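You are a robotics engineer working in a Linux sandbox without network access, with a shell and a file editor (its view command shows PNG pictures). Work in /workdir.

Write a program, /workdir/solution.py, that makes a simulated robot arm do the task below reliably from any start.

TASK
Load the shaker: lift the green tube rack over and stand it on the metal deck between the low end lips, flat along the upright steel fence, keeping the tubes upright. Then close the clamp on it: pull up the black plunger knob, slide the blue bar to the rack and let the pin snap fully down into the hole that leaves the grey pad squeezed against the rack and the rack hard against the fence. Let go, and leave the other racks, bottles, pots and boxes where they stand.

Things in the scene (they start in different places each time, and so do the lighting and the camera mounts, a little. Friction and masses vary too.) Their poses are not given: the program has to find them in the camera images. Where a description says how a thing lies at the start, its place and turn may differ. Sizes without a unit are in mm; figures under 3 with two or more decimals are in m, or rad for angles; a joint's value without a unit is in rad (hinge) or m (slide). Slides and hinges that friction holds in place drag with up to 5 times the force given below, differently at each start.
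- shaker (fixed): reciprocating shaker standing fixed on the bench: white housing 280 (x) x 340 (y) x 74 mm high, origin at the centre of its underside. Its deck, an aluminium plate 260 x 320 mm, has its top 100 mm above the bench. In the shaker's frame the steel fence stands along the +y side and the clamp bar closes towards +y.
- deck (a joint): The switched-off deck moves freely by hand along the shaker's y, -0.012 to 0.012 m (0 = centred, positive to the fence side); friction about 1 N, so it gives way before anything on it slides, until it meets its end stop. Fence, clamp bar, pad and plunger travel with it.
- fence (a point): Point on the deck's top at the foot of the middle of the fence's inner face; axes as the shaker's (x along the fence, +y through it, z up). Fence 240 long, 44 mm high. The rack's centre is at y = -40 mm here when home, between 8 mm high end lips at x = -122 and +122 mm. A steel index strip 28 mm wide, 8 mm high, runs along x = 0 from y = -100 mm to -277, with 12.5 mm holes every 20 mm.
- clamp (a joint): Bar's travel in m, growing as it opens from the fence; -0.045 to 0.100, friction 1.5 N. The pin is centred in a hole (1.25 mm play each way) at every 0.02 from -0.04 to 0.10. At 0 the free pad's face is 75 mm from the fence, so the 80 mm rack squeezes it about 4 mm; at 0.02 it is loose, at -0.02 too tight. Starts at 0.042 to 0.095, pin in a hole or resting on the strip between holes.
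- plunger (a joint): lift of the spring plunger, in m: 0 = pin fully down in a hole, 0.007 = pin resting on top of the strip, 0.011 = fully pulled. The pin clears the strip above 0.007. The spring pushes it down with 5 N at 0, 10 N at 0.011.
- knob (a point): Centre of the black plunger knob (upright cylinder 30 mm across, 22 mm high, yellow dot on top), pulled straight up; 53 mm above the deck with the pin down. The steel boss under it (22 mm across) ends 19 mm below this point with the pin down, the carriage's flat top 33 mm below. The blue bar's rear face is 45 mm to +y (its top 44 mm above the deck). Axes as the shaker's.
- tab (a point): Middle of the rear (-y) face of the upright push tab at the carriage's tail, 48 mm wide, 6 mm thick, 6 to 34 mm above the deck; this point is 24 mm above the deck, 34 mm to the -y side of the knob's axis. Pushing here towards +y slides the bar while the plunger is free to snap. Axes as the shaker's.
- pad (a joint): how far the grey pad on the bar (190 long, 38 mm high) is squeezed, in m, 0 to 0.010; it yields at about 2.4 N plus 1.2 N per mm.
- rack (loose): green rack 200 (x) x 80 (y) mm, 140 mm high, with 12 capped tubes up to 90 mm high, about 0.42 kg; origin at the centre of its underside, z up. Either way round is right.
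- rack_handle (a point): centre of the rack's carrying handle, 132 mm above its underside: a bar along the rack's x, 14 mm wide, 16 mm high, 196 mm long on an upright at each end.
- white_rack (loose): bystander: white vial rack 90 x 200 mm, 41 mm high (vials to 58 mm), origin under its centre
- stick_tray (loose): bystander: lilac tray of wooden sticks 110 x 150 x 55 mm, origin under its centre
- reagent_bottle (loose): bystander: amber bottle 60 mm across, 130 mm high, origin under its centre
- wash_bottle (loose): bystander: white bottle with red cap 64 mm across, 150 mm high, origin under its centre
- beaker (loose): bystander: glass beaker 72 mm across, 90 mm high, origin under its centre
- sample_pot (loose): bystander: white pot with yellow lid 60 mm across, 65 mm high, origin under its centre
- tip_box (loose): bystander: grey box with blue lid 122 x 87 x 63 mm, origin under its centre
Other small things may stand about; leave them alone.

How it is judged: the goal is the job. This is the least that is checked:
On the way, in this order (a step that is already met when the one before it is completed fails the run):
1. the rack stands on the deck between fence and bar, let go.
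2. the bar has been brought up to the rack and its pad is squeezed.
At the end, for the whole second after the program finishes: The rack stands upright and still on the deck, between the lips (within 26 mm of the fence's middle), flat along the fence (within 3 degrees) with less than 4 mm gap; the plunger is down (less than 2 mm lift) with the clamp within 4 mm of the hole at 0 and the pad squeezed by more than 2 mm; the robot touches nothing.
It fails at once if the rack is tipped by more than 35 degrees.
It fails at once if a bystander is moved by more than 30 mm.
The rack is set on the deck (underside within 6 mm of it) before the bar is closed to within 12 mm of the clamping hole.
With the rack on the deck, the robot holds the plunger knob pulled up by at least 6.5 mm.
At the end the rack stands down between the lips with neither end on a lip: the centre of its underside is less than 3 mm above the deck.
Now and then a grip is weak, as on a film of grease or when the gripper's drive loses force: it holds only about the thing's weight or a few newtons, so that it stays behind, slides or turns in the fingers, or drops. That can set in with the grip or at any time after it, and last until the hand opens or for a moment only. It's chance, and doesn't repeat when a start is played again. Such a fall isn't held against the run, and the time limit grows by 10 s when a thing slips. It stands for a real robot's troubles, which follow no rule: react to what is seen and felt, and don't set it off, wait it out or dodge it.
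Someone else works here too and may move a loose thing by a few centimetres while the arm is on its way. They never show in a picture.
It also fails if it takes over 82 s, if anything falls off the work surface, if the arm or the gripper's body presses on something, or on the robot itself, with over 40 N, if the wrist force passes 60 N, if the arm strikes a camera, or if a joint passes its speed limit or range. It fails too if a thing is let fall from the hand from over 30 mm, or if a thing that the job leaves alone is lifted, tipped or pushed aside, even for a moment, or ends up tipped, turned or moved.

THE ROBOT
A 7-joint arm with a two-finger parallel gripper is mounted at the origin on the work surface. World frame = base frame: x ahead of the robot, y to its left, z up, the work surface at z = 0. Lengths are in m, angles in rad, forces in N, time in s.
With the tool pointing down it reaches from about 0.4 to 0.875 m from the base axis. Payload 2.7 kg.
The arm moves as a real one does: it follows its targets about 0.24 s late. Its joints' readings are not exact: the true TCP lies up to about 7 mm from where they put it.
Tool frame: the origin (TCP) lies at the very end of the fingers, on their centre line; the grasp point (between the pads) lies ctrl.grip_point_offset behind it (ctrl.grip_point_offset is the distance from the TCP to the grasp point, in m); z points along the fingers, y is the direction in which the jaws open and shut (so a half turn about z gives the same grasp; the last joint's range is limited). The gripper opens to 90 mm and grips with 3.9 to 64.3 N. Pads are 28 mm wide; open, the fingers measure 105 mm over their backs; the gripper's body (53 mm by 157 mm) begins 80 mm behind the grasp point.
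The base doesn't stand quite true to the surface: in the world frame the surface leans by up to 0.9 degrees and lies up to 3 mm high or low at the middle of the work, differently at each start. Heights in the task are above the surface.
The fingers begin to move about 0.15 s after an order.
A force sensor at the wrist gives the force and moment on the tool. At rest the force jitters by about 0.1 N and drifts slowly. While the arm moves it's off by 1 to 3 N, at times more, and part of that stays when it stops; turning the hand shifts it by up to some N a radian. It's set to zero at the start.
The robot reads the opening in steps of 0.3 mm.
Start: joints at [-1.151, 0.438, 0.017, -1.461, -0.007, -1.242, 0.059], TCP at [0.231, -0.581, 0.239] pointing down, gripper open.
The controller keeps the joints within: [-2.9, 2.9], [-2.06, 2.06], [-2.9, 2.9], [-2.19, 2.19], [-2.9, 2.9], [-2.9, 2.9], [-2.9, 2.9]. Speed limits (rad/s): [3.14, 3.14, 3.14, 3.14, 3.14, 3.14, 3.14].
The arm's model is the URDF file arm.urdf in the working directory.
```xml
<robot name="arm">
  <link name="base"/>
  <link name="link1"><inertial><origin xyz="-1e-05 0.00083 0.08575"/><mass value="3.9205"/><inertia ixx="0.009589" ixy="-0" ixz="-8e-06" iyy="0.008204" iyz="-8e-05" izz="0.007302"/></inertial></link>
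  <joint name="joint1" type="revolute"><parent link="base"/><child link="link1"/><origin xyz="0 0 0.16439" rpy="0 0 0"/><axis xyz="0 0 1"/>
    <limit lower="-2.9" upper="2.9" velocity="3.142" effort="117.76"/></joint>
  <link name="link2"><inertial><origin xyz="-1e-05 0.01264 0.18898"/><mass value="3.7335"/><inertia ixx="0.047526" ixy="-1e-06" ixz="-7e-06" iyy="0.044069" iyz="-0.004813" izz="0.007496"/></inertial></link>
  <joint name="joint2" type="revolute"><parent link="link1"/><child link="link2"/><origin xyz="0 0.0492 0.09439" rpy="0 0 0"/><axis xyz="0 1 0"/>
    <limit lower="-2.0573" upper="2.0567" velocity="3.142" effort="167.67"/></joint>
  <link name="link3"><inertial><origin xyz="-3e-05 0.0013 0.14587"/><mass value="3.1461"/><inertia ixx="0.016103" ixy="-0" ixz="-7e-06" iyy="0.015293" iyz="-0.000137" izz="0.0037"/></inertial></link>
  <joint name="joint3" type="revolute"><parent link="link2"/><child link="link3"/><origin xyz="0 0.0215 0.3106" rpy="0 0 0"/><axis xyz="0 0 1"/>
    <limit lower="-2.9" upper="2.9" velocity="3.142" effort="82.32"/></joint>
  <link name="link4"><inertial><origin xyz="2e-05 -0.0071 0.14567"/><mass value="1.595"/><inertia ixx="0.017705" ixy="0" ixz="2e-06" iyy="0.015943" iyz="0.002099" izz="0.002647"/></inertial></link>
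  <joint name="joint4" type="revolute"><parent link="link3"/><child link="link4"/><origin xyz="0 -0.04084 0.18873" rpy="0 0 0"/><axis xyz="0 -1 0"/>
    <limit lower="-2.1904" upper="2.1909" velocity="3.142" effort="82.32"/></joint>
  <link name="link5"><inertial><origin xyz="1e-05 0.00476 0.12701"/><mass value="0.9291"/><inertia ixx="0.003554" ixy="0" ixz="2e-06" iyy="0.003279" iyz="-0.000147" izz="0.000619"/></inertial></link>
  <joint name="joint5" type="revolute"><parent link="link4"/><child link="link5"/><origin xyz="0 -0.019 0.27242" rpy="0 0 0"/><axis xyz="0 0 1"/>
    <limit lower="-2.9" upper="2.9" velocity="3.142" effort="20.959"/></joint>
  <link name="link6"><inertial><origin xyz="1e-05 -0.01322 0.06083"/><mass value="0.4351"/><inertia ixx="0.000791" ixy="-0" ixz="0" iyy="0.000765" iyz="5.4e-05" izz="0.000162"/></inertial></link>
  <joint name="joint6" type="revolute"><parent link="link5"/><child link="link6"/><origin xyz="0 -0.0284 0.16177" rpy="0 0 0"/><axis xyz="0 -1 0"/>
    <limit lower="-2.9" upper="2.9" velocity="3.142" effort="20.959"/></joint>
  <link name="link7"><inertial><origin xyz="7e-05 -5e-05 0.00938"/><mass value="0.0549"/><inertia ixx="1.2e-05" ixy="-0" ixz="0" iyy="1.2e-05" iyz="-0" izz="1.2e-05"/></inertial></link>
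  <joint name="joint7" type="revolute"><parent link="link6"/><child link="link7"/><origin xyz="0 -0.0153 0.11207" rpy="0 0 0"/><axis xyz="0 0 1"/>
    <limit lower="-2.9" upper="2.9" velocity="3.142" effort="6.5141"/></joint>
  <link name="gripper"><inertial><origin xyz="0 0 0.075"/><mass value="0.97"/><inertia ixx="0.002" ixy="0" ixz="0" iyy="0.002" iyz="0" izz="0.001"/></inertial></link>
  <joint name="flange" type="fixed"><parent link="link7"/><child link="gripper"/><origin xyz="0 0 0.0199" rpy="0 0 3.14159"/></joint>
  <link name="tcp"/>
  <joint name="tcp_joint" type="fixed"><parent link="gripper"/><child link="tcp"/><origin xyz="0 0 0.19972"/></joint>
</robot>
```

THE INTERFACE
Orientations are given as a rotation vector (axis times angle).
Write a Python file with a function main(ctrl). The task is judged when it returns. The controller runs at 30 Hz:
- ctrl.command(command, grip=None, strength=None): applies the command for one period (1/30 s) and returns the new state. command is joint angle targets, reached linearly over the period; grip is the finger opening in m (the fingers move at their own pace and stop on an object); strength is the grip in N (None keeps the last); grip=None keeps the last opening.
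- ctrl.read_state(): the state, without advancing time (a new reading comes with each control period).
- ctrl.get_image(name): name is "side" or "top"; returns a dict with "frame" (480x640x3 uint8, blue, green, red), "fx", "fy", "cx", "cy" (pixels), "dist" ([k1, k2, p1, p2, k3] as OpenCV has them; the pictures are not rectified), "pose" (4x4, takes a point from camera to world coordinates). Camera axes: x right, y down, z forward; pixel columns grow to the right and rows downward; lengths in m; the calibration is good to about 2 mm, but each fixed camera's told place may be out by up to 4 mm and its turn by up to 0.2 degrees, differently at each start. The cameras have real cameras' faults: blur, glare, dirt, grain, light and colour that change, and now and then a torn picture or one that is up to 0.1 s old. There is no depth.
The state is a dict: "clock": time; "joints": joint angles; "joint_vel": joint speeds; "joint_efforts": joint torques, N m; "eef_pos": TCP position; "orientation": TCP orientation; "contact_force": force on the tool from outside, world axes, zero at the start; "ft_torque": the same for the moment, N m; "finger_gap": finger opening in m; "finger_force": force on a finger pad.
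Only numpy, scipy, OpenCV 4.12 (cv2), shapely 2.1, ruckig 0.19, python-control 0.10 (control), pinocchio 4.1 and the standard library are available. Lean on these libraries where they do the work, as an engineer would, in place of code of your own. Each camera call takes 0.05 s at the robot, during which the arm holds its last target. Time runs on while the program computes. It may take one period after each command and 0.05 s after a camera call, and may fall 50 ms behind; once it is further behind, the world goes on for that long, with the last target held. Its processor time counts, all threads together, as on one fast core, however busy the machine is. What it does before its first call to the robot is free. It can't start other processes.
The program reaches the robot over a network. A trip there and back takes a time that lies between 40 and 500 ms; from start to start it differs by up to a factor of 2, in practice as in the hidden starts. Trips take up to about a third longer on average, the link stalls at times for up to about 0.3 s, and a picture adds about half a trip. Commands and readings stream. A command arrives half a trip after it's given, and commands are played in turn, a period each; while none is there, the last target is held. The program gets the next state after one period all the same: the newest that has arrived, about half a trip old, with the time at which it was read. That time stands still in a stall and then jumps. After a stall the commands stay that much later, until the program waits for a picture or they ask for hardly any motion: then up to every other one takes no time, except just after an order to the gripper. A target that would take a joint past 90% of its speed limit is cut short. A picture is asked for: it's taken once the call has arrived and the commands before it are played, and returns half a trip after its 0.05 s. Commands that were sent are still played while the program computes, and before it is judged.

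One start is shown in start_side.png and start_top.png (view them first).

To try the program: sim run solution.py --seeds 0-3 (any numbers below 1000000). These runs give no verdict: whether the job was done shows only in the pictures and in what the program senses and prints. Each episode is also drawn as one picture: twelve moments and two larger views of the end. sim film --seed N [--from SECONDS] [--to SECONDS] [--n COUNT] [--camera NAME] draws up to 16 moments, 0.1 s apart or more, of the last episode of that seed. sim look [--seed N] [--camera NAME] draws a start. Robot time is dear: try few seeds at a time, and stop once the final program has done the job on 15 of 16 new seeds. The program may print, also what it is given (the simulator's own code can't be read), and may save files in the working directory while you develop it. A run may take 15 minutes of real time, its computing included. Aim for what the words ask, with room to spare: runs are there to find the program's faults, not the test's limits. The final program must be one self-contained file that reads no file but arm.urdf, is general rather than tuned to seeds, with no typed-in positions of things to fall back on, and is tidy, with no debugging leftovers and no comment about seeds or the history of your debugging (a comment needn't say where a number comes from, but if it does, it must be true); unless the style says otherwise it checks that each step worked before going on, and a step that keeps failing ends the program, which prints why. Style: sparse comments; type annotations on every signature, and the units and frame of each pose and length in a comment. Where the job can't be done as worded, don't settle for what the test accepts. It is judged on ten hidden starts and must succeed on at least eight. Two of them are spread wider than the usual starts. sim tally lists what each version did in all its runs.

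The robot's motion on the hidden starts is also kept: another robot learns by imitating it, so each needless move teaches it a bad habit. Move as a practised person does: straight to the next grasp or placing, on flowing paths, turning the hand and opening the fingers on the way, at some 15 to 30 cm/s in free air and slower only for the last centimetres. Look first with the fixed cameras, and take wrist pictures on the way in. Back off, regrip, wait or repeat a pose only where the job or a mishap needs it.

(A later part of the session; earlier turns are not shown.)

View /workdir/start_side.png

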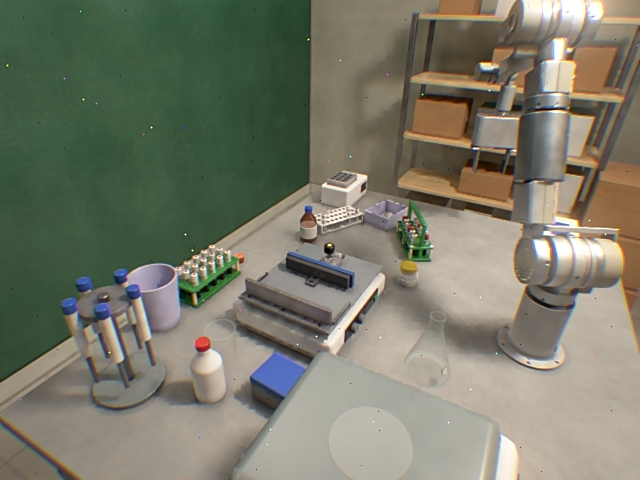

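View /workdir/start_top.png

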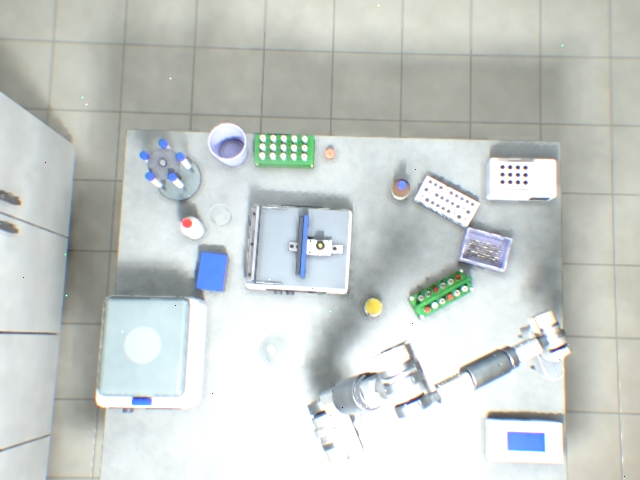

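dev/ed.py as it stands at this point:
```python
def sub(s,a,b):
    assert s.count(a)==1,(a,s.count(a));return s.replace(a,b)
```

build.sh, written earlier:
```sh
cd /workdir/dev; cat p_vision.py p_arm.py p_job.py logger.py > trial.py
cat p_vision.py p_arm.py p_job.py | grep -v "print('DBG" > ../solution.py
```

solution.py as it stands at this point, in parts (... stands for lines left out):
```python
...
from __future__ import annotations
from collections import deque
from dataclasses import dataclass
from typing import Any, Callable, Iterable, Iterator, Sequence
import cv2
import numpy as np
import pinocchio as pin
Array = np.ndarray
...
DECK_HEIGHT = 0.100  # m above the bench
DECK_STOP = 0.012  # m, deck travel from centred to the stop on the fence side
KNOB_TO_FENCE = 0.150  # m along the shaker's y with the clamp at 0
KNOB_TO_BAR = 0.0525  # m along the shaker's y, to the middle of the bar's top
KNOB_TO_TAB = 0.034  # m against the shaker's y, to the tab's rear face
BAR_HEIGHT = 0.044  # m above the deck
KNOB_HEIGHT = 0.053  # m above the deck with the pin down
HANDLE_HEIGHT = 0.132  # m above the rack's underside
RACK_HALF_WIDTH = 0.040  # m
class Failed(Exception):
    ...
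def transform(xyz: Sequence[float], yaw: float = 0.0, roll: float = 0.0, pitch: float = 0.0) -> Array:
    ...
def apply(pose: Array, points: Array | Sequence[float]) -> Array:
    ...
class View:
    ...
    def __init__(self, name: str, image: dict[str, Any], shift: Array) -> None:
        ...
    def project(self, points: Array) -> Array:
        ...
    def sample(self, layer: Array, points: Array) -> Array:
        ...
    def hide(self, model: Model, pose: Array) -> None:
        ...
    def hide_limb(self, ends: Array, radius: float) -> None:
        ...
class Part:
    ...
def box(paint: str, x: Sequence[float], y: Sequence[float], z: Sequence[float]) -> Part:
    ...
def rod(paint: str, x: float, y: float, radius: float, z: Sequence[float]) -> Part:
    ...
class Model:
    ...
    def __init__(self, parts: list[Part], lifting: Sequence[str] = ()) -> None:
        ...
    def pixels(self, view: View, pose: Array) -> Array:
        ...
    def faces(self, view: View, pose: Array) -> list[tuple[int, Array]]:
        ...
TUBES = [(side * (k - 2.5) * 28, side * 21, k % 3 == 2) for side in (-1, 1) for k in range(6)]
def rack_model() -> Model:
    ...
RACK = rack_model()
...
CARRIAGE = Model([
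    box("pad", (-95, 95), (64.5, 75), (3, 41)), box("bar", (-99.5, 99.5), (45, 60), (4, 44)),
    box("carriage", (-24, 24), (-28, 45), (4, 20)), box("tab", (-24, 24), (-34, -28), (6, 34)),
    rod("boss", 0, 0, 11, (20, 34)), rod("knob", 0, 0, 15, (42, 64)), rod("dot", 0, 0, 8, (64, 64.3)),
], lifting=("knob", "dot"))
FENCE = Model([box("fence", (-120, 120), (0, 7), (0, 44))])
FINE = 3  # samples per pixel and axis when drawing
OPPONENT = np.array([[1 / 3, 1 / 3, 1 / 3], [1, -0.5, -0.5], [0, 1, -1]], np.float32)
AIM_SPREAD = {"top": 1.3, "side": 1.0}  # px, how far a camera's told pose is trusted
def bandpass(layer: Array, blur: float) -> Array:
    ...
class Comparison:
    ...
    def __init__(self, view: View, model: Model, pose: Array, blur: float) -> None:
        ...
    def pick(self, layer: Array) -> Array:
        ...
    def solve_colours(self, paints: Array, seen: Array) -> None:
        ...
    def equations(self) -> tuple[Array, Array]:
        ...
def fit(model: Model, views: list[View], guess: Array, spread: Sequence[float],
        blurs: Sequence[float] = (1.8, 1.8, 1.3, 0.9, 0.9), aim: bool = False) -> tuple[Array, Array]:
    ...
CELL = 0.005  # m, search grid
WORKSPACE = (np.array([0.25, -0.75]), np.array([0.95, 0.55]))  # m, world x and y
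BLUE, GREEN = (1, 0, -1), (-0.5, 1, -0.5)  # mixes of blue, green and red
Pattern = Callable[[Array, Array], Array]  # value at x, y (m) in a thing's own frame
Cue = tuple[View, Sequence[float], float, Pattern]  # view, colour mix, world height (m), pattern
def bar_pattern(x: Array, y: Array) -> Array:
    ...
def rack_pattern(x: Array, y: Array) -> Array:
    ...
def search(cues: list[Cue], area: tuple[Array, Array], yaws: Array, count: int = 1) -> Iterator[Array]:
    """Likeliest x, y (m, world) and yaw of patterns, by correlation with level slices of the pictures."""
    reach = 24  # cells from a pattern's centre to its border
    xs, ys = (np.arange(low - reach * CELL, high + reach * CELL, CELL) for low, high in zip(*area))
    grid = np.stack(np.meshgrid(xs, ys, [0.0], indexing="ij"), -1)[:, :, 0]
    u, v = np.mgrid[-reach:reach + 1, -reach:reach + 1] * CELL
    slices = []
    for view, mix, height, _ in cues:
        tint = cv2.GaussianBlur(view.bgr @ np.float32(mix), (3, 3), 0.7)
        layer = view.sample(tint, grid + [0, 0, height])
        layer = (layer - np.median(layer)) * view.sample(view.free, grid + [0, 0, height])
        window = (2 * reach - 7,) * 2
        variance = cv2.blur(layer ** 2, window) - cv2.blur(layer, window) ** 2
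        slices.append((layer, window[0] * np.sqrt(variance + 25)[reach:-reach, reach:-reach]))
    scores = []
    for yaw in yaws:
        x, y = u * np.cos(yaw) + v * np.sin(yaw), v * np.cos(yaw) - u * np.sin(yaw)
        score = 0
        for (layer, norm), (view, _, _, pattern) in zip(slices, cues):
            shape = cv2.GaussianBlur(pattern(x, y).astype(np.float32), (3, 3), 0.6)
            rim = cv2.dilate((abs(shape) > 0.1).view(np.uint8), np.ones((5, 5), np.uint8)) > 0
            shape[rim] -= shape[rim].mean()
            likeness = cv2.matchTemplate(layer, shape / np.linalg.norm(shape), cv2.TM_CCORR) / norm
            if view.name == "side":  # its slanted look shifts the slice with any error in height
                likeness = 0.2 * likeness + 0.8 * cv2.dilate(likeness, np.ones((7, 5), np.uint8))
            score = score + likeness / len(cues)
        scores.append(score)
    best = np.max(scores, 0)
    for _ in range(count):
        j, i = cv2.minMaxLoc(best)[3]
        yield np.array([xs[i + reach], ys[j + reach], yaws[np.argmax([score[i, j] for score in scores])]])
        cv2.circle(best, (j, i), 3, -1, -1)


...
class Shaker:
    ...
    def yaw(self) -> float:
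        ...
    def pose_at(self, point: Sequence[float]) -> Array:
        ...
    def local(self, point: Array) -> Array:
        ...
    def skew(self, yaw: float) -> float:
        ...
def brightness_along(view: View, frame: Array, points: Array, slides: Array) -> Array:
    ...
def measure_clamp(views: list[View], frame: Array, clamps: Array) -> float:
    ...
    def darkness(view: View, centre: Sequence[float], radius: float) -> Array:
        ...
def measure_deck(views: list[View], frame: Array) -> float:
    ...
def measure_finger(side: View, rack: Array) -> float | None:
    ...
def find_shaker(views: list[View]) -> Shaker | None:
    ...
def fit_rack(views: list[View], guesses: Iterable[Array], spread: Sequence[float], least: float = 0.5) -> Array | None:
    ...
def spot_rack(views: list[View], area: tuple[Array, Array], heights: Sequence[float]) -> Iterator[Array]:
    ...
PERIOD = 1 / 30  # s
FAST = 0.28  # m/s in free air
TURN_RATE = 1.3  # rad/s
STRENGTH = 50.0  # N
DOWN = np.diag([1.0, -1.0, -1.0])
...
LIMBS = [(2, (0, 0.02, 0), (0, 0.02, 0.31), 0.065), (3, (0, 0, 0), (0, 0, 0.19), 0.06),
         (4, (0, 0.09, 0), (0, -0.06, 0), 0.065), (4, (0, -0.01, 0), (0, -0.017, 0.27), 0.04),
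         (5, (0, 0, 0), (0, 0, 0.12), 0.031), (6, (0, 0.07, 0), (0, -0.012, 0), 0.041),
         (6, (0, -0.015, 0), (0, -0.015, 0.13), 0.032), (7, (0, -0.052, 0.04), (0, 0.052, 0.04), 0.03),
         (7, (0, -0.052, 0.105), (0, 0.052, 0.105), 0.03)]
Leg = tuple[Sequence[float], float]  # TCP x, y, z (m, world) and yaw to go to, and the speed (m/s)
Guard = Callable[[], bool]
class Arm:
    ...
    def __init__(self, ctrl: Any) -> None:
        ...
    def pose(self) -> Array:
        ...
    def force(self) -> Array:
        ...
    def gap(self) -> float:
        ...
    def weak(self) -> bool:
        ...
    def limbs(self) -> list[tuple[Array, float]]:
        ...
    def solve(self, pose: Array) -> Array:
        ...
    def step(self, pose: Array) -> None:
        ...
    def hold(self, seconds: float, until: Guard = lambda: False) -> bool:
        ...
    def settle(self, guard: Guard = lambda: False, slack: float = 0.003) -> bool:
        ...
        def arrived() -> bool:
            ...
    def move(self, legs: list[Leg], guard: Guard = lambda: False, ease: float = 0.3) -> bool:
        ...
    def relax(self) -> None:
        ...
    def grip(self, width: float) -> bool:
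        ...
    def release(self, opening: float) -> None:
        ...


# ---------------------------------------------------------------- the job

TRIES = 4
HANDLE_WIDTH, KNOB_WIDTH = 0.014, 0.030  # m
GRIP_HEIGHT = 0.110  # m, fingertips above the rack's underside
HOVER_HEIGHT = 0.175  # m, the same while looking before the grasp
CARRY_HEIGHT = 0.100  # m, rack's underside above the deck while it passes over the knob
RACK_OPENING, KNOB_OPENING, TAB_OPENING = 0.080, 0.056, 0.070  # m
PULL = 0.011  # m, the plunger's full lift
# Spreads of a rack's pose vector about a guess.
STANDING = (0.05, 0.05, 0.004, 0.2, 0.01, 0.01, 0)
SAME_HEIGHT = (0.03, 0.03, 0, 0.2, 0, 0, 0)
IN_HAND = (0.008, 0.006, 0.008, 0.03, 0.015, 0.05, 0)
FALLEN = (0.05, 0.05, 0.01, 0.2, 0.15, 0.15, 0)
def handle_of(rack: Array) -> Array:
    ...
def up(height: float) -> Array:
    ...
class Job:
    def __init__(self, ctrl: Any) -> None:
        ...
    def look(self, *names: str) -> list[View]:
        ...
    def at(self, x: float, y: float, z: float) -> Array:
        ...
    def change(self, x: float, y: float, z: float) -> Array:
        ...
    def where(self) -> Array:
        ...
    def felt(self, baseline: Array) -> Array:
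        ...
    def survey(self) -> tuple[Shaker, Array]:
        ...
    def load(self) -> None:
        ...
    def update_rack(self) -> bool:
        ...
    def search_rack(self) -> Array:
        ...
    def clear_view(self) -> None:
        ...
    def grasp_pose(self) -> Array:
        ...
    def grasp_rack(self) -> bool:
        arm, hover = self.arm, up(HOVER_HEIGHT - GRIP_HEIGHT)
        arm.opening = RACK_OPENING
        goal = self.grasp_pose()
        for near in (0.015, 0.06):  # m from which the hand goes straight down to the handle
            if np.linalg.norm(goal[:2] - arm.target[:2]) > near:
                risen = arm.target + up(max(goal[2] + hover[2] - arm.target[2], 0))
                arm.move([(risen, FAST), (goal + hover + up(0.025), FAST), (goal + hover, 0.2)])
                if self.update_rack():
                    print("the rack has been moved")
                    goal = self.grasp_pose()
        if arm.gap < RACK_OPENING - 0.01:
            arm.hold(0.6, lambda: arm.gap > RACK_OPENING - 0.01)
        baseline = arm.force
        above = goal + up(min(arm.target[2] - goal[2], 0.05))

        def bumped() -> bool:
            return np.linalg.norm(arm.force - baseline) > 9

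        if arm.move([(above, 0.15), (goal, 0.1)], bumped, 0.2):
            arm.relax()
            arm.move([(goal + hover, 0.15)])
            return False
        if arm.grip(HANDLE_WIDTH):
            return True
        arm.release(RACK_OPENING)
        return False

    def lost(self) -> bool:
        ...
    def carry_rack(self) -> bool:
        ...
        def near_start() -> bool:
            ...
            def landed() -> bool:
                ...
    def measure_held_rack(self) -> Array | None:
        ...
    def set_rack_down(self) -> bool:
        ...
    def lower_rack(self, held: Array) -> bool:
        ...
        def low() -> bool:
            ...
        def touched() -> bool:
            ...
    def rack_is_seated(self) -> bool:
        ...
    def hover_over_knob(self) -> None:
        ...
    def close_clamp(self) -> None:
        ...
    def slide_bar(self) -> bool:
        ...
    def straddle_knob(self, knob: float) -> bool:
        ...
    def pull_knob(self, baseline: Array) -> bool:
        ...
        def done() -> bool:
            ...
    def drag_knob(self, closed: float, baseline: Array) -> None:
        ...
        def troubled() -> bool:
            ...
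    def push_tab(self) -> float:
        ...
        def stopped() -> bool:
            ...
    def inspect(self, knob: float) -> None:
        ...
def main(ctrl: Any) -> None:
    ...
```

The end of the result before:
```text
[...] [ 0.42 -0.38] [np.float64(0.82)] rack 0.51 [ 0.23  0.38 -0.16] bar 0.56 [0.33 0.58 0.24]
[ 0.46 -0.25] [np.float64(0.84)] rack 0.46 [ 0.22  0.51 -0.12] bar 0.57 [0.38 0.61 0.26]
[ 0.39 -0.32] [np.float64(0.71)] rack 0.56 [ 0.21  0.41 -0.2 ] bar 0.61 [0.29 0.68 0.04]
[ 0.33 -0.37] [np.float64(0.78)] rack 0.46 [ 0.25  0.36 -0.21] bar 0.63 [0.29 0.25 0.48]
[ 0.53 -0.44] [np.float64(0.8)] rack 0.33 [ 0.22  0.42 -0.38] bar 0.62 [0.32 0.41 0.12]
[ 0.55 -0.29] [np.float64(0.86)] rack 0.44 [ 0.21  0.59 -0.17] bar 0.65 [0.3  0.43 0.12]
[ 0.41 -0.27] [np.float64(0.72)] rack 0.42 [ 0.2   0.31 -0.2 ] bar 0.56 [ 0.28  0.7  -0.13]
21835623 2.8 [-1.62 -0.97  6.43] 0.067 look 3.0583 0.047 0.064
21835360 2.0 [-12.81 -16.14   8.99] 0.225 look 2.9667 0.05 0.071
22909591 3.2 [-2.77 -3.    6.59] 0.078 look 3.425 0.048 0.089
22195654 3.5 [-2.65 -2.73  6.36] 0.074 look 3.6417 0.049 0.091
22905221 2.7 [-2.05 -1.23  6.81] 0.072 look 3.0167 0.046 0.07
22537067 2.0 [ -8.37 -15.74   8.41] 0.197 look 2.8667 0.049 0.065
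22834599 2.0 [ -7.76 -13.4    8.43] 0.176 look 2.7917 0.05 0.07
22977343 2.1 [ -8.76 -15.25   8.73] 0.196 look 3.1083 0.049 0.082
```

```bash
cd /workdir/dev; python - <<'E'
from ed import sub
s=open('p_vision.py').read()
s=sub(s,"6)), 3):","6)), 5):");s=sub(s,"(j, i), 3, -1, -1)","(j, i), 4, -1, -1)")
open('p_vision.py','w').write(s)
s=open('p_job.py').read()
s=sub(s,"HOVER_HEIGHT = 0.175","HOVER_HEIGHT = 0.170")
s=sub(s,'''(goal + hover, 0.2)])
''','''(goal + hover, 0.2)])
                arm.hold(0.5, lambda: np.linalg.norm(arm.pose[:3] - arm.target[:3]) < 0.012)
''')
s=sub(s,"(goal + hover + up(0.025), FAST)","(goal + hover + up(0.03), FAST)")
open('p_job.py','w').write(s)
E
sh build.sh; sed -n '/^# -* finding things/,$p' ../solution.py; awk 'length>125{print FILENAME": "FNR": "length}' ../solution.py
```

```text
# ---------------------------------------------------------------- finding things

CELL = 0.005  # m, search grid
WORKSPACE = (np.array([0.25, -0.75]), np.array([0.95, 0.55]))  # m, world x and y
BLUE, GREEN = (1, 0, -1), (-0.5, 1, -0.5)  # mixes of blue, green and red
Pattern = Callable[[Array, Array], Array]  # value at x, y (m) in a thing's own frame
Cue = tuple[View, Sequence[float], float, Pattern]  # view, colour mix, world height (m), pattern


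def bar_pattern(x: Array, y: Array) -> Array:
    return (abs(x) < 0.1) & (abs(y) < 0.008)


def rack_pattern(x: Array, y: Array) -> Array:
    value = ((abs(x) < 0.1) & (abs(y) < RACK_HALF_WIDTH)).astype(float)
    for tube_x, tube_y, red in TUBES:
        value[np.hypot(x - tube_x / 1000, y - tube_y / 1000) < 0.0095] = -1.5 * red
    return value


def search(cues: list[Cue], area: tuple[Array, Array], yaws: Array, count: int = 1) -> Iterator[Array]:
    """Likeliest x, y (m, world) and yaw of patterns, by correlation with level slices of the pictures."""
    reach = 24  # cells from a pattern's centre to its border
    xs, ys = (np.arange(low - reach * CELL, high + reach * CELL, CELL) for low, high in zip(*area))
    grid = np.stack(np.meshgrid(xs, ys, [0.0], indexing="ij"), -1)[:, :, 0]
    u, v = np.mgrid[-reach:reach + 1, -reach:reach + 1] * CELL
    slices = []
    for view, mix, height, _ in cues:
        tint = cv2.GaussianBlur(view.bgr @ np.float32(mix), (3, 3), 0.7)
        layer = view.sample(tint, grid + [0, 0, height])
        layer = (layer - np.median(layer)) * view.sample(view.free, grid + [0, 0, height])
        window = (2 * reach - 7,) * 2
        variance = cv2.blur(layer ** 2, window) - cv2.blur(layer, window) ** 2
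        slices.append((layer, window[0] * np.sqrt(variance + 25)[reach:-reach, reach:-reach]))
    scores = []
    for yaw in yaws:
        x, y = u * np.cos(yaw) + v * np.sin(yaw), v * np.cos(yaw) - u * np.sin(yaw)
        score = 0
        for (layer, norm), (view, _, _, pattern) in zip(slices, cues):
            shape = cv2.GaussianBlur(pattern(x, y).astype(np.float32), (3, 3), 0.6)
            rim = cv2.dilate((abs(shape) > 0.1).view(np.uint8), np.ones((5, 5), np.uint8)) > 0
            shape[rim] -= shape[rim].mean()
            likeness = cv2.matchTemplate(layer, shape / np.linalg.norm(shape), cv2.TM_CCORR) / norm
            if view.name == "side":  # its slanted look shifts the slice with any error in height
                likeness = 0.2 * likeness + 0.8 * cv2.dilate(likeness, np.ones((7, 5), np.uint8))
            score = score + likeness / len(cues)
        scores.append(score)
    best = np.max(scores, 0)
    for _ in range(count):
        j, i = cv2.minMaxLoc(best)[3]
        yield np.array([xs[i + reach], ys[j + reach], yaws[np.argmax([score[i, j] for score in scores])]])
        cv2.circle(best, (j, i), 4, -1, -1)


@dataclass
class Shaker:
    frame: Array  # 4x4, fence frame in the world (m)
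    clamp: float  # m, the bar's travel
    deck: float  # m, the deck's travel

    @property
    def yaw(self) -> float:
        return float(np.arctan2(self.frame[1, 0], self.frame[0, 0]))

    def pose_at(self, point: Sequence[float]) -> Array:
        """Pose vector (m, rad, world) of a thing square to the fence at a point (m, fence frame)."""
        return np.r_[apply(self.frame, point), self.yaw, 0, 0, 0]

    def local(self, point: Array) -> Array:
        """World point (m) in the fence frame."""
        return apply(np.linalg.inv(self.frame), point[:3])

    def skew(self, yaw: float) -> float:
        """Angle of a world yaw to the fence, either way round."""
        return (yaw - self.yaw + np.pi / 2) % np.pi - np.pi / 2


def brightness_along(view: View, frame: Array, points: Array, slides: Array) -> Array:
    """Log brightness at points (mm, in frame) as they slide along the frame's y (m)."""
    world = apply(frame, points / 1000 + slides[:, None, None] * [0, 1, 0])
    return np.log(view.sample(view.bgr, world).mean(2) + 20)


def measure_clamp(views: list[View], frame: Array, clamps: Array) -> float:
    """Clamp travel (m) from the fence's dark bolts and the strip's first hole; frame is the fence frame at clamp 0."""
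    ring = np.array([[np.cos(t), np.sin(t), 0] for t in np.arange(8) * np.pi / 4])

    def darkness(view: View, centre: Sequence[float], radius: float) -> Array:
        values = brightness_along(view, frame, np.vstack([radius * ring, 1.5 * ring]) + centre, clamps)
        return np.percentile(values[:, :8], 25, axis=1) - values[:, 8:].mean(1)

    bolts = sum(np.median([darkness(view, (x, 21, 4.5), 7) for x in (-100, 0, 100)], 0) for view in views)
    rough = clamps[np.argmax(bolts)]
    hole = sum(darkness(view, (0, -110, 8), 9) for view in views) * (rough > 0.035)  # else under the bar
    return float(clamps[np.argmax(np.where(abs(clamps - rough) < 0.007, bolts + hole, -np.inf))])


def measure_deck(views: list[View], frame: Array) -> float:
    """Deck travel (m) from the ends of the dark control panel on the housing; frame is the fence frame."""
    travels = np.arange(-0.016, 0.016, 0.0005)
    contrast = np.zeros(len(travels))
    for view in views:
        # The side camera's word counts less the more edge-on it sees the panel.
        facing = np.clip(-5 * apply(np.linalg.inv(frame), view.origin)[0] - 1.2, 0, 1) if view.name == "side" else 1
        for end in (-1, 1):
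            for outward in (-6, -3, 3, 6):
                points = np.array([[-141, -129 + end * (100 + outward), z] for z in (-70, -62, -54, -46)])
                contrast += facing * np.sign(outward) * brightness_along(view, frame, points, -travels).mean(1)
    return float(np.clip(travels[np.argmax(contrast)], -DECK_STOP, DECK_STOP))


def measure_finger(side: View, rack: Array) -> float | None:
    """Where along the handle (m, rack frame) the near finger hides its green; rack is a pose vector (world)."""
    frame = transform(rack[:3], *rack[3:6])
    near = np.sign(apply(np.linalg.inv(frame), side.origin)[1])
    xs = np.arange(-0.05, 0.0505, 0.001)
    points = np.stack(np.meshgrid(xs, [0.011 * near], [0.132, 0.136, 0.140], indexing="ij"), -1)[:, 0]
    green = side.sample(side.bgr, apply(frame, points)).mean(1) @ GREEN
    notch = -np.convolve(green, np.r_[np.full(10, -1 / 20), np.full(29, 1 / 29), np.full(10, -1 / 20)], "valid")
    return float(xs[24 + np.argmax(notch)]) if notch.max() > max(0.3 * green.max(), 5) else None


def find_shaker(views: list[View]) -> Shaker | None:
    """Search the bench for the clamp, and bring the cameras to agree on it."""
    cues = [(view, BLUE, DECK_HEIGHT + BAR_HEIGHT, bar_pattern) for view in views]
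    x, y, yaw = next(search(cues, WORKSPACE, np.radians(np.arange(-44, 45, 4))))
    bar = transform((x, y, DECK_HEIGHT), yaw)
    # Start with each view on the blue stripe, or the fit may take it for the pad's top.
    xs, ys = np.meshgrid(np.linspace(-0.08, 0.08, 17), np.arange(-0.025, 0.025, 0.001))
    across = apply(bar, np.dstack([xs, ys, np.full_like(xs, BAR_HEIGHT)]))
    for view in views:
        blue = np.convolve(view.sample(view.bgr, across).mean(1) @ BLUE, np.ones(11), "same")
        view.shift = view.shift + view.project(across[np.argmax(blue), 8]) - view.project(apply(bar, [0, 0, BAR_HEIGHT]))
    knob = apply(bar, [0, -KNOB_TO_BAR, 0])
    pose, match = fit(CARRIAGE, views, np.r_[knob, yaw, 0, 0, 0.005], (0.05, 0.05, 0.002, 0.1, 0, 0, 0.005),
                      blurs=(1.8, 1.3, 1.3, 0.9, 0.9, 0.9), aim=True)
    if match[:, 1].max() < 0.75:
        return None
    closed = transform(pose[:3], pose[3]) @ transform((0, KNOB_TO_FENCE, 0))
    clamp = measure_clamp(views, closed, np.arange(0.030, 0.105, 0.0005))
    frame = closed @ transform((0, clamp, 0))
    return Shaker(frame, clamp, measure_deck(views, frame))


def fit_rack(views: list[View], guesses: Iterable[Array], spread: Sequence[float], least: float = 0.5) -> Array | None:
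    """Pose vector (m, rad, world) of the rack from the first good guess, or the best one that matches at least so well."""
    best = None
    for guess in guesses:
        pose, match = fit(RACK, views, guess, spread)
        weights = [(2 if view.name == "side" else 1) * m.any() + 1e-9 for view, m in zip(views, match)]
        handle = apply(transform(pose[:3], *pose[3:6]), [[(x, 0, HANDLE_HEIGHT) for x in np.linspace(-0.09, 0.09, 19)]])
        green = max(np.median(view.sample(view.bgr, handle) @ GREEN) for view in views) > 5
        score = np.average(match[:, 2], weights=weights) if green else 0
        if score > 0.66:
            return pose
        if score > least:
            best, least = pose, score
    return best


def spot_rack(views: list[View], area: tuple[Array, Array], heights: Sequence[float]) -> Iterator[Array]:
    """Rough pose vectors of the rack in an area (m, world), for each height (m, world) of its underside."""
    top, side = views
    for height in heights:
        cues = [(top, GREEN, height + 0.075, rack_pattern), (side, GREEN, height + 0.135, bar_pattern)]
        for x, y, yaw in search(cues, area, np.radians(np.arange(-90, 90, 6)), 5):
            yield np.array([x, y, height, yaw, 0, 0, 0])


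# ---------------------------------------------------------------- the arm

PERIOD = 1 / 30  # s
FAST = 0.28  # m/s in free air
TURN_RATE = 1.3  # rad/s
STRENGTH = 50.0  # N
DOWN = np.diag([1.0, -1.0, -1.0])
# Capsules around the arm: joint number, both ends (m, that joint's frame) and radius (m).
LIMBS = [(2, (0, 0.02, 0), (0, 0.02, 0.31), 0.065), (3, (0, 0, 0), (0, 0, 0.19), 0.06),
         (4, (0, 0.09, 0), (0, -0.06, 0), 0.065), (4, (0, -0.01, 0), (0, -0.017, 0.27), 0.04),
         (5, (0, 0, 0), (0, 0, 0.12), 0.031), (6, (0, 0.07, 0), (0, -0.012, 0), 0.041),
         (6, (0, -0.015, 0), (0, -0.015, 0.13), 0.032), (7, (0, -0.052, 0.04), (0, 0.052, 0.04), 0.03),
         (7, (0, -0.052, 0.105), (0, 0.052, 0.105), 0.03)]
Leg = tuple[Sequence[float], float]  # TCP x, y, z (m, world) and yaw to go to, and the speed (m/s)
Guard = Callable[[], bool]


class Arm:
    """Streams smooth paths for the downward-pointing hand; a hand pose is TCP x, y, z (m, world) and yaw."""

    def __init__(self, ctrl: Any) -> None:
        self.model = pin.buildModelFromUrdf("arm.urdf")
        self.data = self.model.createData()
        self.tcp = self.model.getFrameId("tcp")
        self.ctrl = ctrl
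        self.state = ctrl.read_state()
        self.forces = deque([self.state["contact_force"]], maxlen=4)
        self.joints = np.array(self.state["joints"])
        self.target = self.pose
        self.opening = 0.09  # m

    @property
    def pose(self) -> Array:
        """Hand pose as the joints tell it."""
        axes = pin.exp3(np.asarray(self.state["orientation"]))
        return np.r_[self.state["eef_pos"], np.arctan2(axes[1, 0], axes[0, 0])]

    @property
    def force(self) -> Array:
        """Smoothed wrist force (N, world axes)."""
        return np.mean(self.forces, 0)

    @property
    def gap(self) -> float:
        return self.state["finger_gap"]

    @property
    def weak(self) -> bool:
        """The fingers press much less than they were told to."""
        return self.state["finger_force"] < 0.6 * STRENGTH

    def limbs(self) -> list[tuple[Array, float]]:
        """Ends (m, world) and radius (m) of capsules around the arm and fingers."""
        pin.forwardKinematics(self.model, self.data, np.asarray(self.state["joints"]))
        fingers = [(7, (0, y, 0.13), (0, y, 0.21), 0.017) for y in (-self.gap / 2 - 0.004, self.gap / 2 + 0.004)]
        return [(apply(self.data.oMi[joint].homogeneous, [a, b]), radius) for joint, a, b, radius in LIMBS + fingers]

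    def solve(self, pose: Array) -> Array:
        """Joint angles for a hand pose, near the last ones and with the elbow upright."""
        joints = self.joints.copy()
        axes = transform((0, 0, 0), pose[3])[:3, :3] @ DOWN
        for _ in range(3):
            slope = pin.computeFrameJacobian(self.model, self.data, joints, self.tcp, pin.LOCAL_WORLD_ALIGNED)
            pin.framesForwardKinematics(self.model, self.data, joints)
            now = self.data.oMf[self.tcp]
            error = np.r_[pose[:3] - now.translation, pin.log3(axes @ now.rotation.T), -0.02 * joints[2]]
            joints += np.linalg.solve(np.vstack([slope, np.eye(7)[2]]), error)
        return joints

    def step(self, pose: Array) -> None:
        self.target, self.joints = pose, self.solve(pose)
        self.state = self.ctrl.command(self.joints, grip=self.opening, strength=STRENGTH)
        self.forces.append(self.state["contact_force"])

    def hold(self, seconds: float, until: Guard = lambda: False) -> bool:
        """Stay put for a time; True if the condition ended it."""
        for _ in range(round(seconds / PERIOD)):
            self.step(self.target)
            if until():
                return True
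        return False

    def settle(self, guard: Guard = lambda: False, slack: float = 0.003) -> bool:
        """Wait for the arm to come to rest within slack (m) of its target; True if the guard ended it."""
        def arrived() -> bool:
            return np.linalg.norm(self.pose[:3] - self.target[:3]) < slack and np.abs(self.state["joint_vel"]).max() < 0.015
        return self.hold(1.0, lambda: guard() or arrived()) and guard()

    def move(self, legs: list[Leg], guard: Guard = lambda: False, ease: float = 0.3) -> bool:
        """Run through the legs, rounding corners and speed changes over ease (s); True if the guard ended it."""
        poses = np.array([self.target] + [pose for pose, _ in legs])
        spans = [max(np.linalg.norm(change[:3]) / speed, abs(change[3]) / TURN_RATE, 1e-3)
                 for change, (_, speed) in zip(np.diff(poses, axis=0), legs)]
        times = np.r_[0, np.cumsum(spans)]
        window = np.hanning(2 * round(ease / PERIOD) + 1)
        ticks = np.arange(2 - len(window), times[-1] / PERIOD + len(window) - 2) * PERIOD
        path = [np.convolve(np.interp(ticks, times, axis), window / window.sum(), "valid") for axis in poses.T]
        for pose in np.array(path).T:
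            self.step(pose)
            if guard():
                return True
        return False

    def relax(self) -> None:
        """Stop pressing on whatever holds the hand back."""
        self.step(np.r_[self.pose[:3], self.target[3]])

    def grip(self, width: float) -> bool:
        """Close the fingers; True if they hold something of the given width (m)."""
        self.opening = 0.0
        self.hold(1.6, lambda: self.gap < width - 0.005 or (self.gap < width + 0.004 and self.state["finger_force"] > 5))
        self.hold(0.2, lambda: not self.weak)
        return abs(self.gap - width) < 0.004 and not self.weak

    def release(self, opening: float) -> None:
        """Open the fingers (m) until they are clear of what they held."""
        clear = min(self.gap + 0.01, opening - 0.003)
        self.opening = opening
        if not self.hold(1.5, lambda: self.gap > clear):
< truncated lines 289-380 >
...ook("top") + [side]
        nearby = (self.rack[:2] - 0.08, self.rack[:2] + 0.08)
        seen = fit_rack(views, spot_rack(views, nearby, [self.rack[2]]), STANDING, least=0.55)
        self.rack = self.search_rack() if seen is None else seen
        return True

    def search_rack(self) -> Array:
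        """Pose vector (m, rad, world) of the rack, be it on the bench, the deck or the clamp."""
        self.clear_view()
        for _ in range(2):
            views = self.look("top", "side")
            seen = fit_rack(views, spot_rack(views, WORKSPACE, (0, DECK_HEIGHT, DECK_HEIGHT + 0.025)), FALLEN)
            if seen is not None:
                return seen
        raise Failed("cannot see the rack standing anywhere; it may have fallen over")

    def clear_view(self) -> None:
        """Lift the hand and take it behind the clamp, out of the top camera's way."""
        aside = self.at(0, -0.32, 0.18)
        risen = self.arm.target + up(max(aside[2] - 0.055 - self.arm.target[2], 0))
        self.arm.move([(risen, FAST), (aside, FAST)])
        self.arm.settle(slack=0.01)

    def grasp_pose(self) -> Array:
        """Hand pose on the rack's handle, the way round that needs the least turning in all."""
        yaw = min((self.rack[3] + k * np.pi for k in range(-2, 3)),
                  key=lambda a: abs(a - self.arm.target[3]) + abs(a - self.shaker.yaw))
        return np.r_[handle_of(self.rack) - self.offset, yaw] + up(GRIP_HEIGHT - HANDLE_HEIGHT)

    def grasp_rack(self) -> bool:
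        arm, hover = self.arm, up(HOVER_HEIGHT - GRIP_HEIGHT)
        arm.opening = RACK_OPENING
        goal = self.grasp_pose()
        for near in (0.015, 0.06):  # m from which the hand goes straight down to the handle
            if np.linalg.norm(goal[:2] - arm.target[:2]) > near:
                risen = arm.target + up(max(goal[2] + hover[2] - arm.target[2], 0))
                arm.move([(risen, FAST), (goal + hover + up(0.03), FAST), (goal + hover, 0.2)])
                arm.hold(0.5, lambda: np.linalg.norm(arm.pose[:3] - arm.target[:3]) < 0.012)
                if self.update_rack():
                    print("the rack has been moved")
                    goal = self.grasp_pose()
        if arm.gap < RACK_OPENING - 0.01:
            arm.hold(0.6, lambda: arm.gap > RACK_OPENING - 0.01)
        baseline = arm.force
        above = goal + up(min(arm.target[2] - goal[2], 0.05))

        def bumped() -> bool:
            return np.linalg.norm(arm.force - baseline) > 9

        if arm.move([(above, 0.15), (goal, 0.1)], bumped, 0.2):
            arm.relax()
            arm.move([(goal + hover, 0.15)])
            return False
        if arm.grip(HANDLE_WIDTH):
            return True
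        arm.release(RACK_OPENING)
        return False

    def lost(self) -> bool:
        return self.arm.gap < HANDLE_WIDTH - 0.005

    def carry_rack(self) -> bool:
        """Take the rack to just above the fence's top; False if it slipped, with the hand open again."""
        arm, start = self.arm, self.arm.target
        baseline = arm.force
        over = self.at(0, -0.056, GRIP_HEIGHT + 0.056)
        high = over + up(CARRY_HEIGHT - 0.056)
        if np.linalg.norm(over[:2] - start[:2]) < 0.04:
            legs = [(start + up(over[2] - start[2]), 0.15), (over, 0.1)]
        else:
            toward = np.r_[high[:2] - start[:2], 0, 0] / np.linalg.norm(high[:2] - start[:2])
            clear = start + up(high[2] - start[2])
            legs = [(clear + up(-0.04), FAST), (clear + 0.03 * toward, FAST), (high - 0.03 * toward, FAST), (over, 0.2)]

        def near_start() -> bool:
            return np.linalg.norm(arm.target[:2] - start[:2]) < 0.03

        if not arm.move(legs, lambda: self.lost() or (arm.weak and near_start())):
            return True
        if not self.lost() and not arm.settle(self.lost):
            def landed() -> bool:
                return self.lost() or self.felt(baseline)[2] > 5
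            low = start + up(min(arm.target[2] - start[2], 0.04))
            if not arm.move([(start + up(arm.target[2] - start[2]), 0.1), (low, 0.12), (start, 0.035)], landed, 0.15):
                arm.settle(landed)
            arm.relax()
        arm.release(RACK_OPENING)
        return False

    def measure_held_rack(self) -> Array | None:
        """Pose vector (m, rad, world) of the rack in the hand; also ties the hand to the cameras."""
        views = self.look("top", "side")
        hand = self.arm.pose
        frame = transform(hand[:3] + self.offset - [0, 0, GRIP_HEIGHT], hand[3])
        slips = [(along, 0, -sag) for sag in (0, 0.014) for along in (0, 0.012, -0.012, 0.026, -0.026)] + [(0, 0, -0.026)]
        held = fit_rack(views, (np.r_[apply(frame, slip), hand[3], 0, 0, 0] for slip in slips), IN_HAND)
        if held is not None:
            along, across, _ = (handle_of(held) - hand[:3]) @ frame[:3, :3]
            finger = measure_finger(views[1], held)
            self.offset = frame[:3, :3] @ [0 if finger is None else np.clip(along + finger, -0.012, 0.012), across, 0]
        return held

    def set_rack_down(self) -> bool:
        """Stand the rack on the deck along the fence and open the hand; False if it slipped out first."""
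        arm = self.arm
        for _ in range(TRIES):
            held = None if arm.settle(self.lost) else self.measure_held_rack()
            if self.lost():
                self.rack = self.shaker.pose_at((0, -0.05, 0))
                arm.release(RACK_OPENING)
                return False
            if held is None:
                continue
            over = arm.target
            if self.lower_rack(held):
                self.rack = self.shaker.pose_at((0, -RACK_HALF_WIDTH, 0))
                arm.release(KNOB_OPENING)
                return True
            print("the rack did not meet the deck where it should")
            arm.move([(arm.target + up(over[2] - arm.target[2]), 0.1), (over, 0.1)])
        raise Failed("cannot stand the rack on the deck")

    def lower_rack(self, held: Array) -> bool:
        """Lower the rack from its pose vector (m, rad, world); True once the hand no longer bears it."""
        arm, shaker, baseline = self.arm, self.shaker, self.arm.force
        handle, foot = shaker.local(handle_of(held)), shaker.local(held)
        home = arm.pose + self.change(-handle[0], -RACK_HALF_WIDTH - foot[1], HANDLE_HEIGHT - handle[2])
        home[3] -= shaker.skew(held[3])

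        def low() -> bool:
            return arm.pose[2] - home[2] < 0.008 + 0.1 * abs(held[5])

        def touched() -> bool:
            force = self.felt(baseline)
            return self.lost() or force[2] > (3.3 if low() else 7) or np.linalg.norm(force[:2]) > 14

        felt = arm.move([(home + self.change(0, -0.01, 0.025), 0.1), (home + self.change(0, -0.001, 0.008), 0.05),
                         (home + self.change(0, -0.001, -0.012), 0.014)], touched, 0.2) or arm.settle(touched)
        arm.relax()
        return self.lost() or (felt and low())

    def rack_is_seated(self) -> bool:
        x, y, z = self.shaker.local(self.rack)
        return (abs(x) < 0.02 and -0.058 < y < -0.025 and abs(z) < 0.008
                and abs(self.shaker.skew(self.rack[3])) < 0.1 and np.abs(self.rack[4:6]).max() < 0.06)

    # ------------------------------------------------------------ closing the clamp

    def hover_over_knob(self) -> None:
        arm, knob = self.arm, -KNOB_TO_FENCE - self.shaker.clamp
        x, y, z = self.where()
        goal = self.at(0, knob, 0.095)
        if np.linalg.norm(goal - arm.target) > 0.005:
            arm.opening = KNOB_OPENING
            legs = [(arm.target + up(max(0.168 - z, 0)), FAST), (self.at(0, knob + 0.02, 0.16), FAST)] if y > knob else []
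            arm.move(legs + [(goal, 0.2)], ease=0.25)

    def close_clamp(self) -> None:
        for _ in range(TRIES):
            self.hover_over_knob()
            travel = self.push_tab() if self.slide_bar() else None
            knob = self.where()[1]
            self.clear_view()
            self.inspect(knob)
            if travel is not None:
                self.shaker.deck = DECK_STOP
                # Past the hole the bar can move 5 mm at most, so after a longer push only the pin can have stopped it.
                tightest = -0.01 if travel > 0.006 else -0.0025
                if tightest < self.shaker.clamp < 0.01:
                    return
            print(f"the pin is not in the clamping hole (clamp at {self.shaker.clamp * 1000:.0f} mm)")
        raise Failed("cannot get the pin into the clamping hole")

    def slide_bar(self) -> bool:
        """Slide the bar by its knob until the pin is between the loose hole and the clamping hole.

        True with the knob still in the hand, False with the hand open.
        """
        arm = self.arm
        closed = -KNOB_TO_FENCE + DECK_STOP - self.shaker.deck  # m, fence frame: knob's y with the deck at its stop
        knob = -KNOB_TO_FENCE - self.shaker.clamp
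        for _ in range(TRIES):
            if not self.straddle_knob(knob):
                break
            baseline = arm.force
            pulled = arm.grip(KNOB_WIDTH) and self.pull_knob(baseline)
            if pulled:
                self.drag_knob(closed, baseline)
            arm.relax()
            arm.hold(0.2)
            if pulled and 0 < closed - self.where()[1] < 0.013:
                return True
            print("the knob slipped or the bar stuck")
            arm.settle(slack=0.02)
            knob = self.where()[1]
            arm.relax()
            arm.release(KNOB_OPENING)
        return False

    def straddle_knob(self, knob: float) -> bool:
        """Lower the open fingers around the knob at y (m, fence frame); False if they land on top of it."""
        arm, baseline = self.arm, self.arm.force
        legs = [(self.at(0, knob, min(self.where()[2], 0.08)), 0.12), (self.at(0, knob, KNOB_HEIGHT - 0.008), 0.05)]
        if not arm.move(legs, lambda: self.felt(baseline)[2] > 6, 0.2):
            return True
        arm.relax()
        return self.where()[2] < KNOB_HEIGHT

    def pull_knob(self, baseline: Array) -> bool:
        """Pull until the plunger's stop adds to its spring; baseline is the unloaded wrist force (N, world)."""
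        arm = self.arm

        def done() -> bool:
            return arm.weak or self.felt(baseline)[2] < -14

        arm.relax()
        if not arm.move([(arm.target + up(0.008), 0.03), (arm.target + up(PULL + 0.015), 0.01)], done, 0.1):
            arm.hold(0.5, done)
        return done() and not arm.weak

    def drag_knob(self, closed: float, baseline: Array) -> None:
        """Take the pulled knob to about 9 mm short of y = closed (m, fence frame), unless it slips or sticks."""
        arm = self.arm

        def troubled() -> bool:
            force = self.felt(baseline)
            return arm.weak or force[2] > -3.5 or abs(force[1]) > 16 or np.linalg.norm(force) > 38

        # The arm is soft: it has to be led by a few millimetres to bear the spring and the drag.
        x, y, z = self.where()
        arm.step(self.at(x, y, z + 0.0035))
        goal = closed - (0.003 if y < closed - 0.008 else 0.013)
        stopped = arm.move([(self.at(x, goal, z + 0.0035), 0.045)], troubled, 0.2) or arm.settle(troubled, 0.015)
        short = closed - 0.009 - self.where()[1]
        if not stopped and short > 0.003:
            if not arm.move([(arm.target + self.change(0, short, 0), 0.03)], troubled, 0.1):
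                arm.settle(troubled, 0.02)

    def push_tab(self) -> float:
        """Let go of the knob and push the tab with the rear finger until the bar stops dead; its travel (m)."""
        arm = self.arm
        x, y, _ = self.where()
        behind = 0.005  # m between finger and tab on the way down
        y += TAB_OPENING / 2 - KNOB_TO_TAB - behind
        arm.release(TAB_OPENING)
        baseline = np.array(arm.state["contact_force"])
        arm.forces.extend([baseline] * arm.forces.maxlen)
        if arm.move([(self.at(x, y, 0.045), 0.06), (self.at(x, y, 0.031), 0.04)], lambda: self.felt(baseline)[2] > 6, 0.15):
            arm.relax()
        track: list[tuple[float, float]] = []  # s; m, the TCP's y in the fence frame

        def stopped() -> bool:
            now, here = arm.state["clock"], self.where()[1]
            track.append((now, here))
            push = -self.felt(baseline)[1]
            return push > 27 or (push > 18 and here - np.interp(now - 0.3, *zip(*track)) < 0.0003)

        if not arm.move([(arm.target + self.change(0, 0.065, 0), 0.018)], stopped, 0.15):
            raise Failed("nothing stops the bar")
        travel = self.where()[1] - y - behind
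        arm.relax()
        arm.move([(arm.target + self.change(0, -0.004, 0.004), 0.04)], ease=0.1)
        return travel

    def inspect(self, knob: float) -> None:
        """Measure the clamp, the deck and the rack anew, the knob being roughly at y (m, fence frame)."""
        old = self.shaker
        along, pushed = old.local(self.rack)[0], DECK_STOP - old.deck
        racks = [old.pose_at((along, moved - RACK_HALF_WIDTH, 0)) for moved in (pushed, pushed + 0.012, pushed - 0.012, 0)]
        bar = old.pose_at((0, knob + KNOB_TO_BAR, 0))
        for _ in range(TRIES):
            views = self.look("top", "side")
            rack = fit_rack(views, racks, STANDING)
            # The rack hides the clamp from the side camera.
            cue = (views[0], BLUE, bar[2] + BAR_HEIGHT, bar_pattern)
            stripe = next(search([cue], (bar[:2] - 0.03, bar[:2] + 0.03), np.array([old.yaw])))
            guess = old.pose_at((0, old.local(np.r_[stripe[:2], bar[2]])[1] - KNOB_TO_BAR, 0))
            carriage, match = fit(CARRIAGE, views[:1], guess, (0.003, 0.005, 0, 0.005, 0, 0, 0))
            if rack is None or match.max() < 0.4:
                continue
            closed = transform(carriage[:3], old.yaw) @ transform((0, KNOB_TO_FENCE, 0))
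            fence = -old.local(closed[:3, 3])[1]  # m, clamp travel if the deck had stayed where it was
            clamp = measure_clamp(views, closed, fence + np.arange(-0.008, 0.032, 0.0005))
            frame = closed @ transform((0, clamp, 0))
            self.shaker, self.rack = Shaker(frame, clamp, old.deck + old.local(frame[:3, 3])[1]), rack
            if not self.rack_is_seated():
                raise Failed("the rack has shifted out of its place on the deck")
            return
        raise Failed("cannot see whether the clamp is closed")


def main(ctrl: Any) -> None:
    try:
        job = Job(ctrl)
        job.load()
        job.close_clamp()
    except Failed as reason:
        print(f"stopped: {reason}")
        return
    x, y, _ = job.shaker.local(job.rack) * 1000
    print(f"done: clamp at {job.shaker.clamp * 1000:.1f} mm, rack's centre at x {x:.0f}, y {y:.0f} mm from the fence's middle, "
          f"turned {np.degrees(job.shaker.skew(job.rack[3])):.1f} degrees")
../solution.py: 966: 128
```

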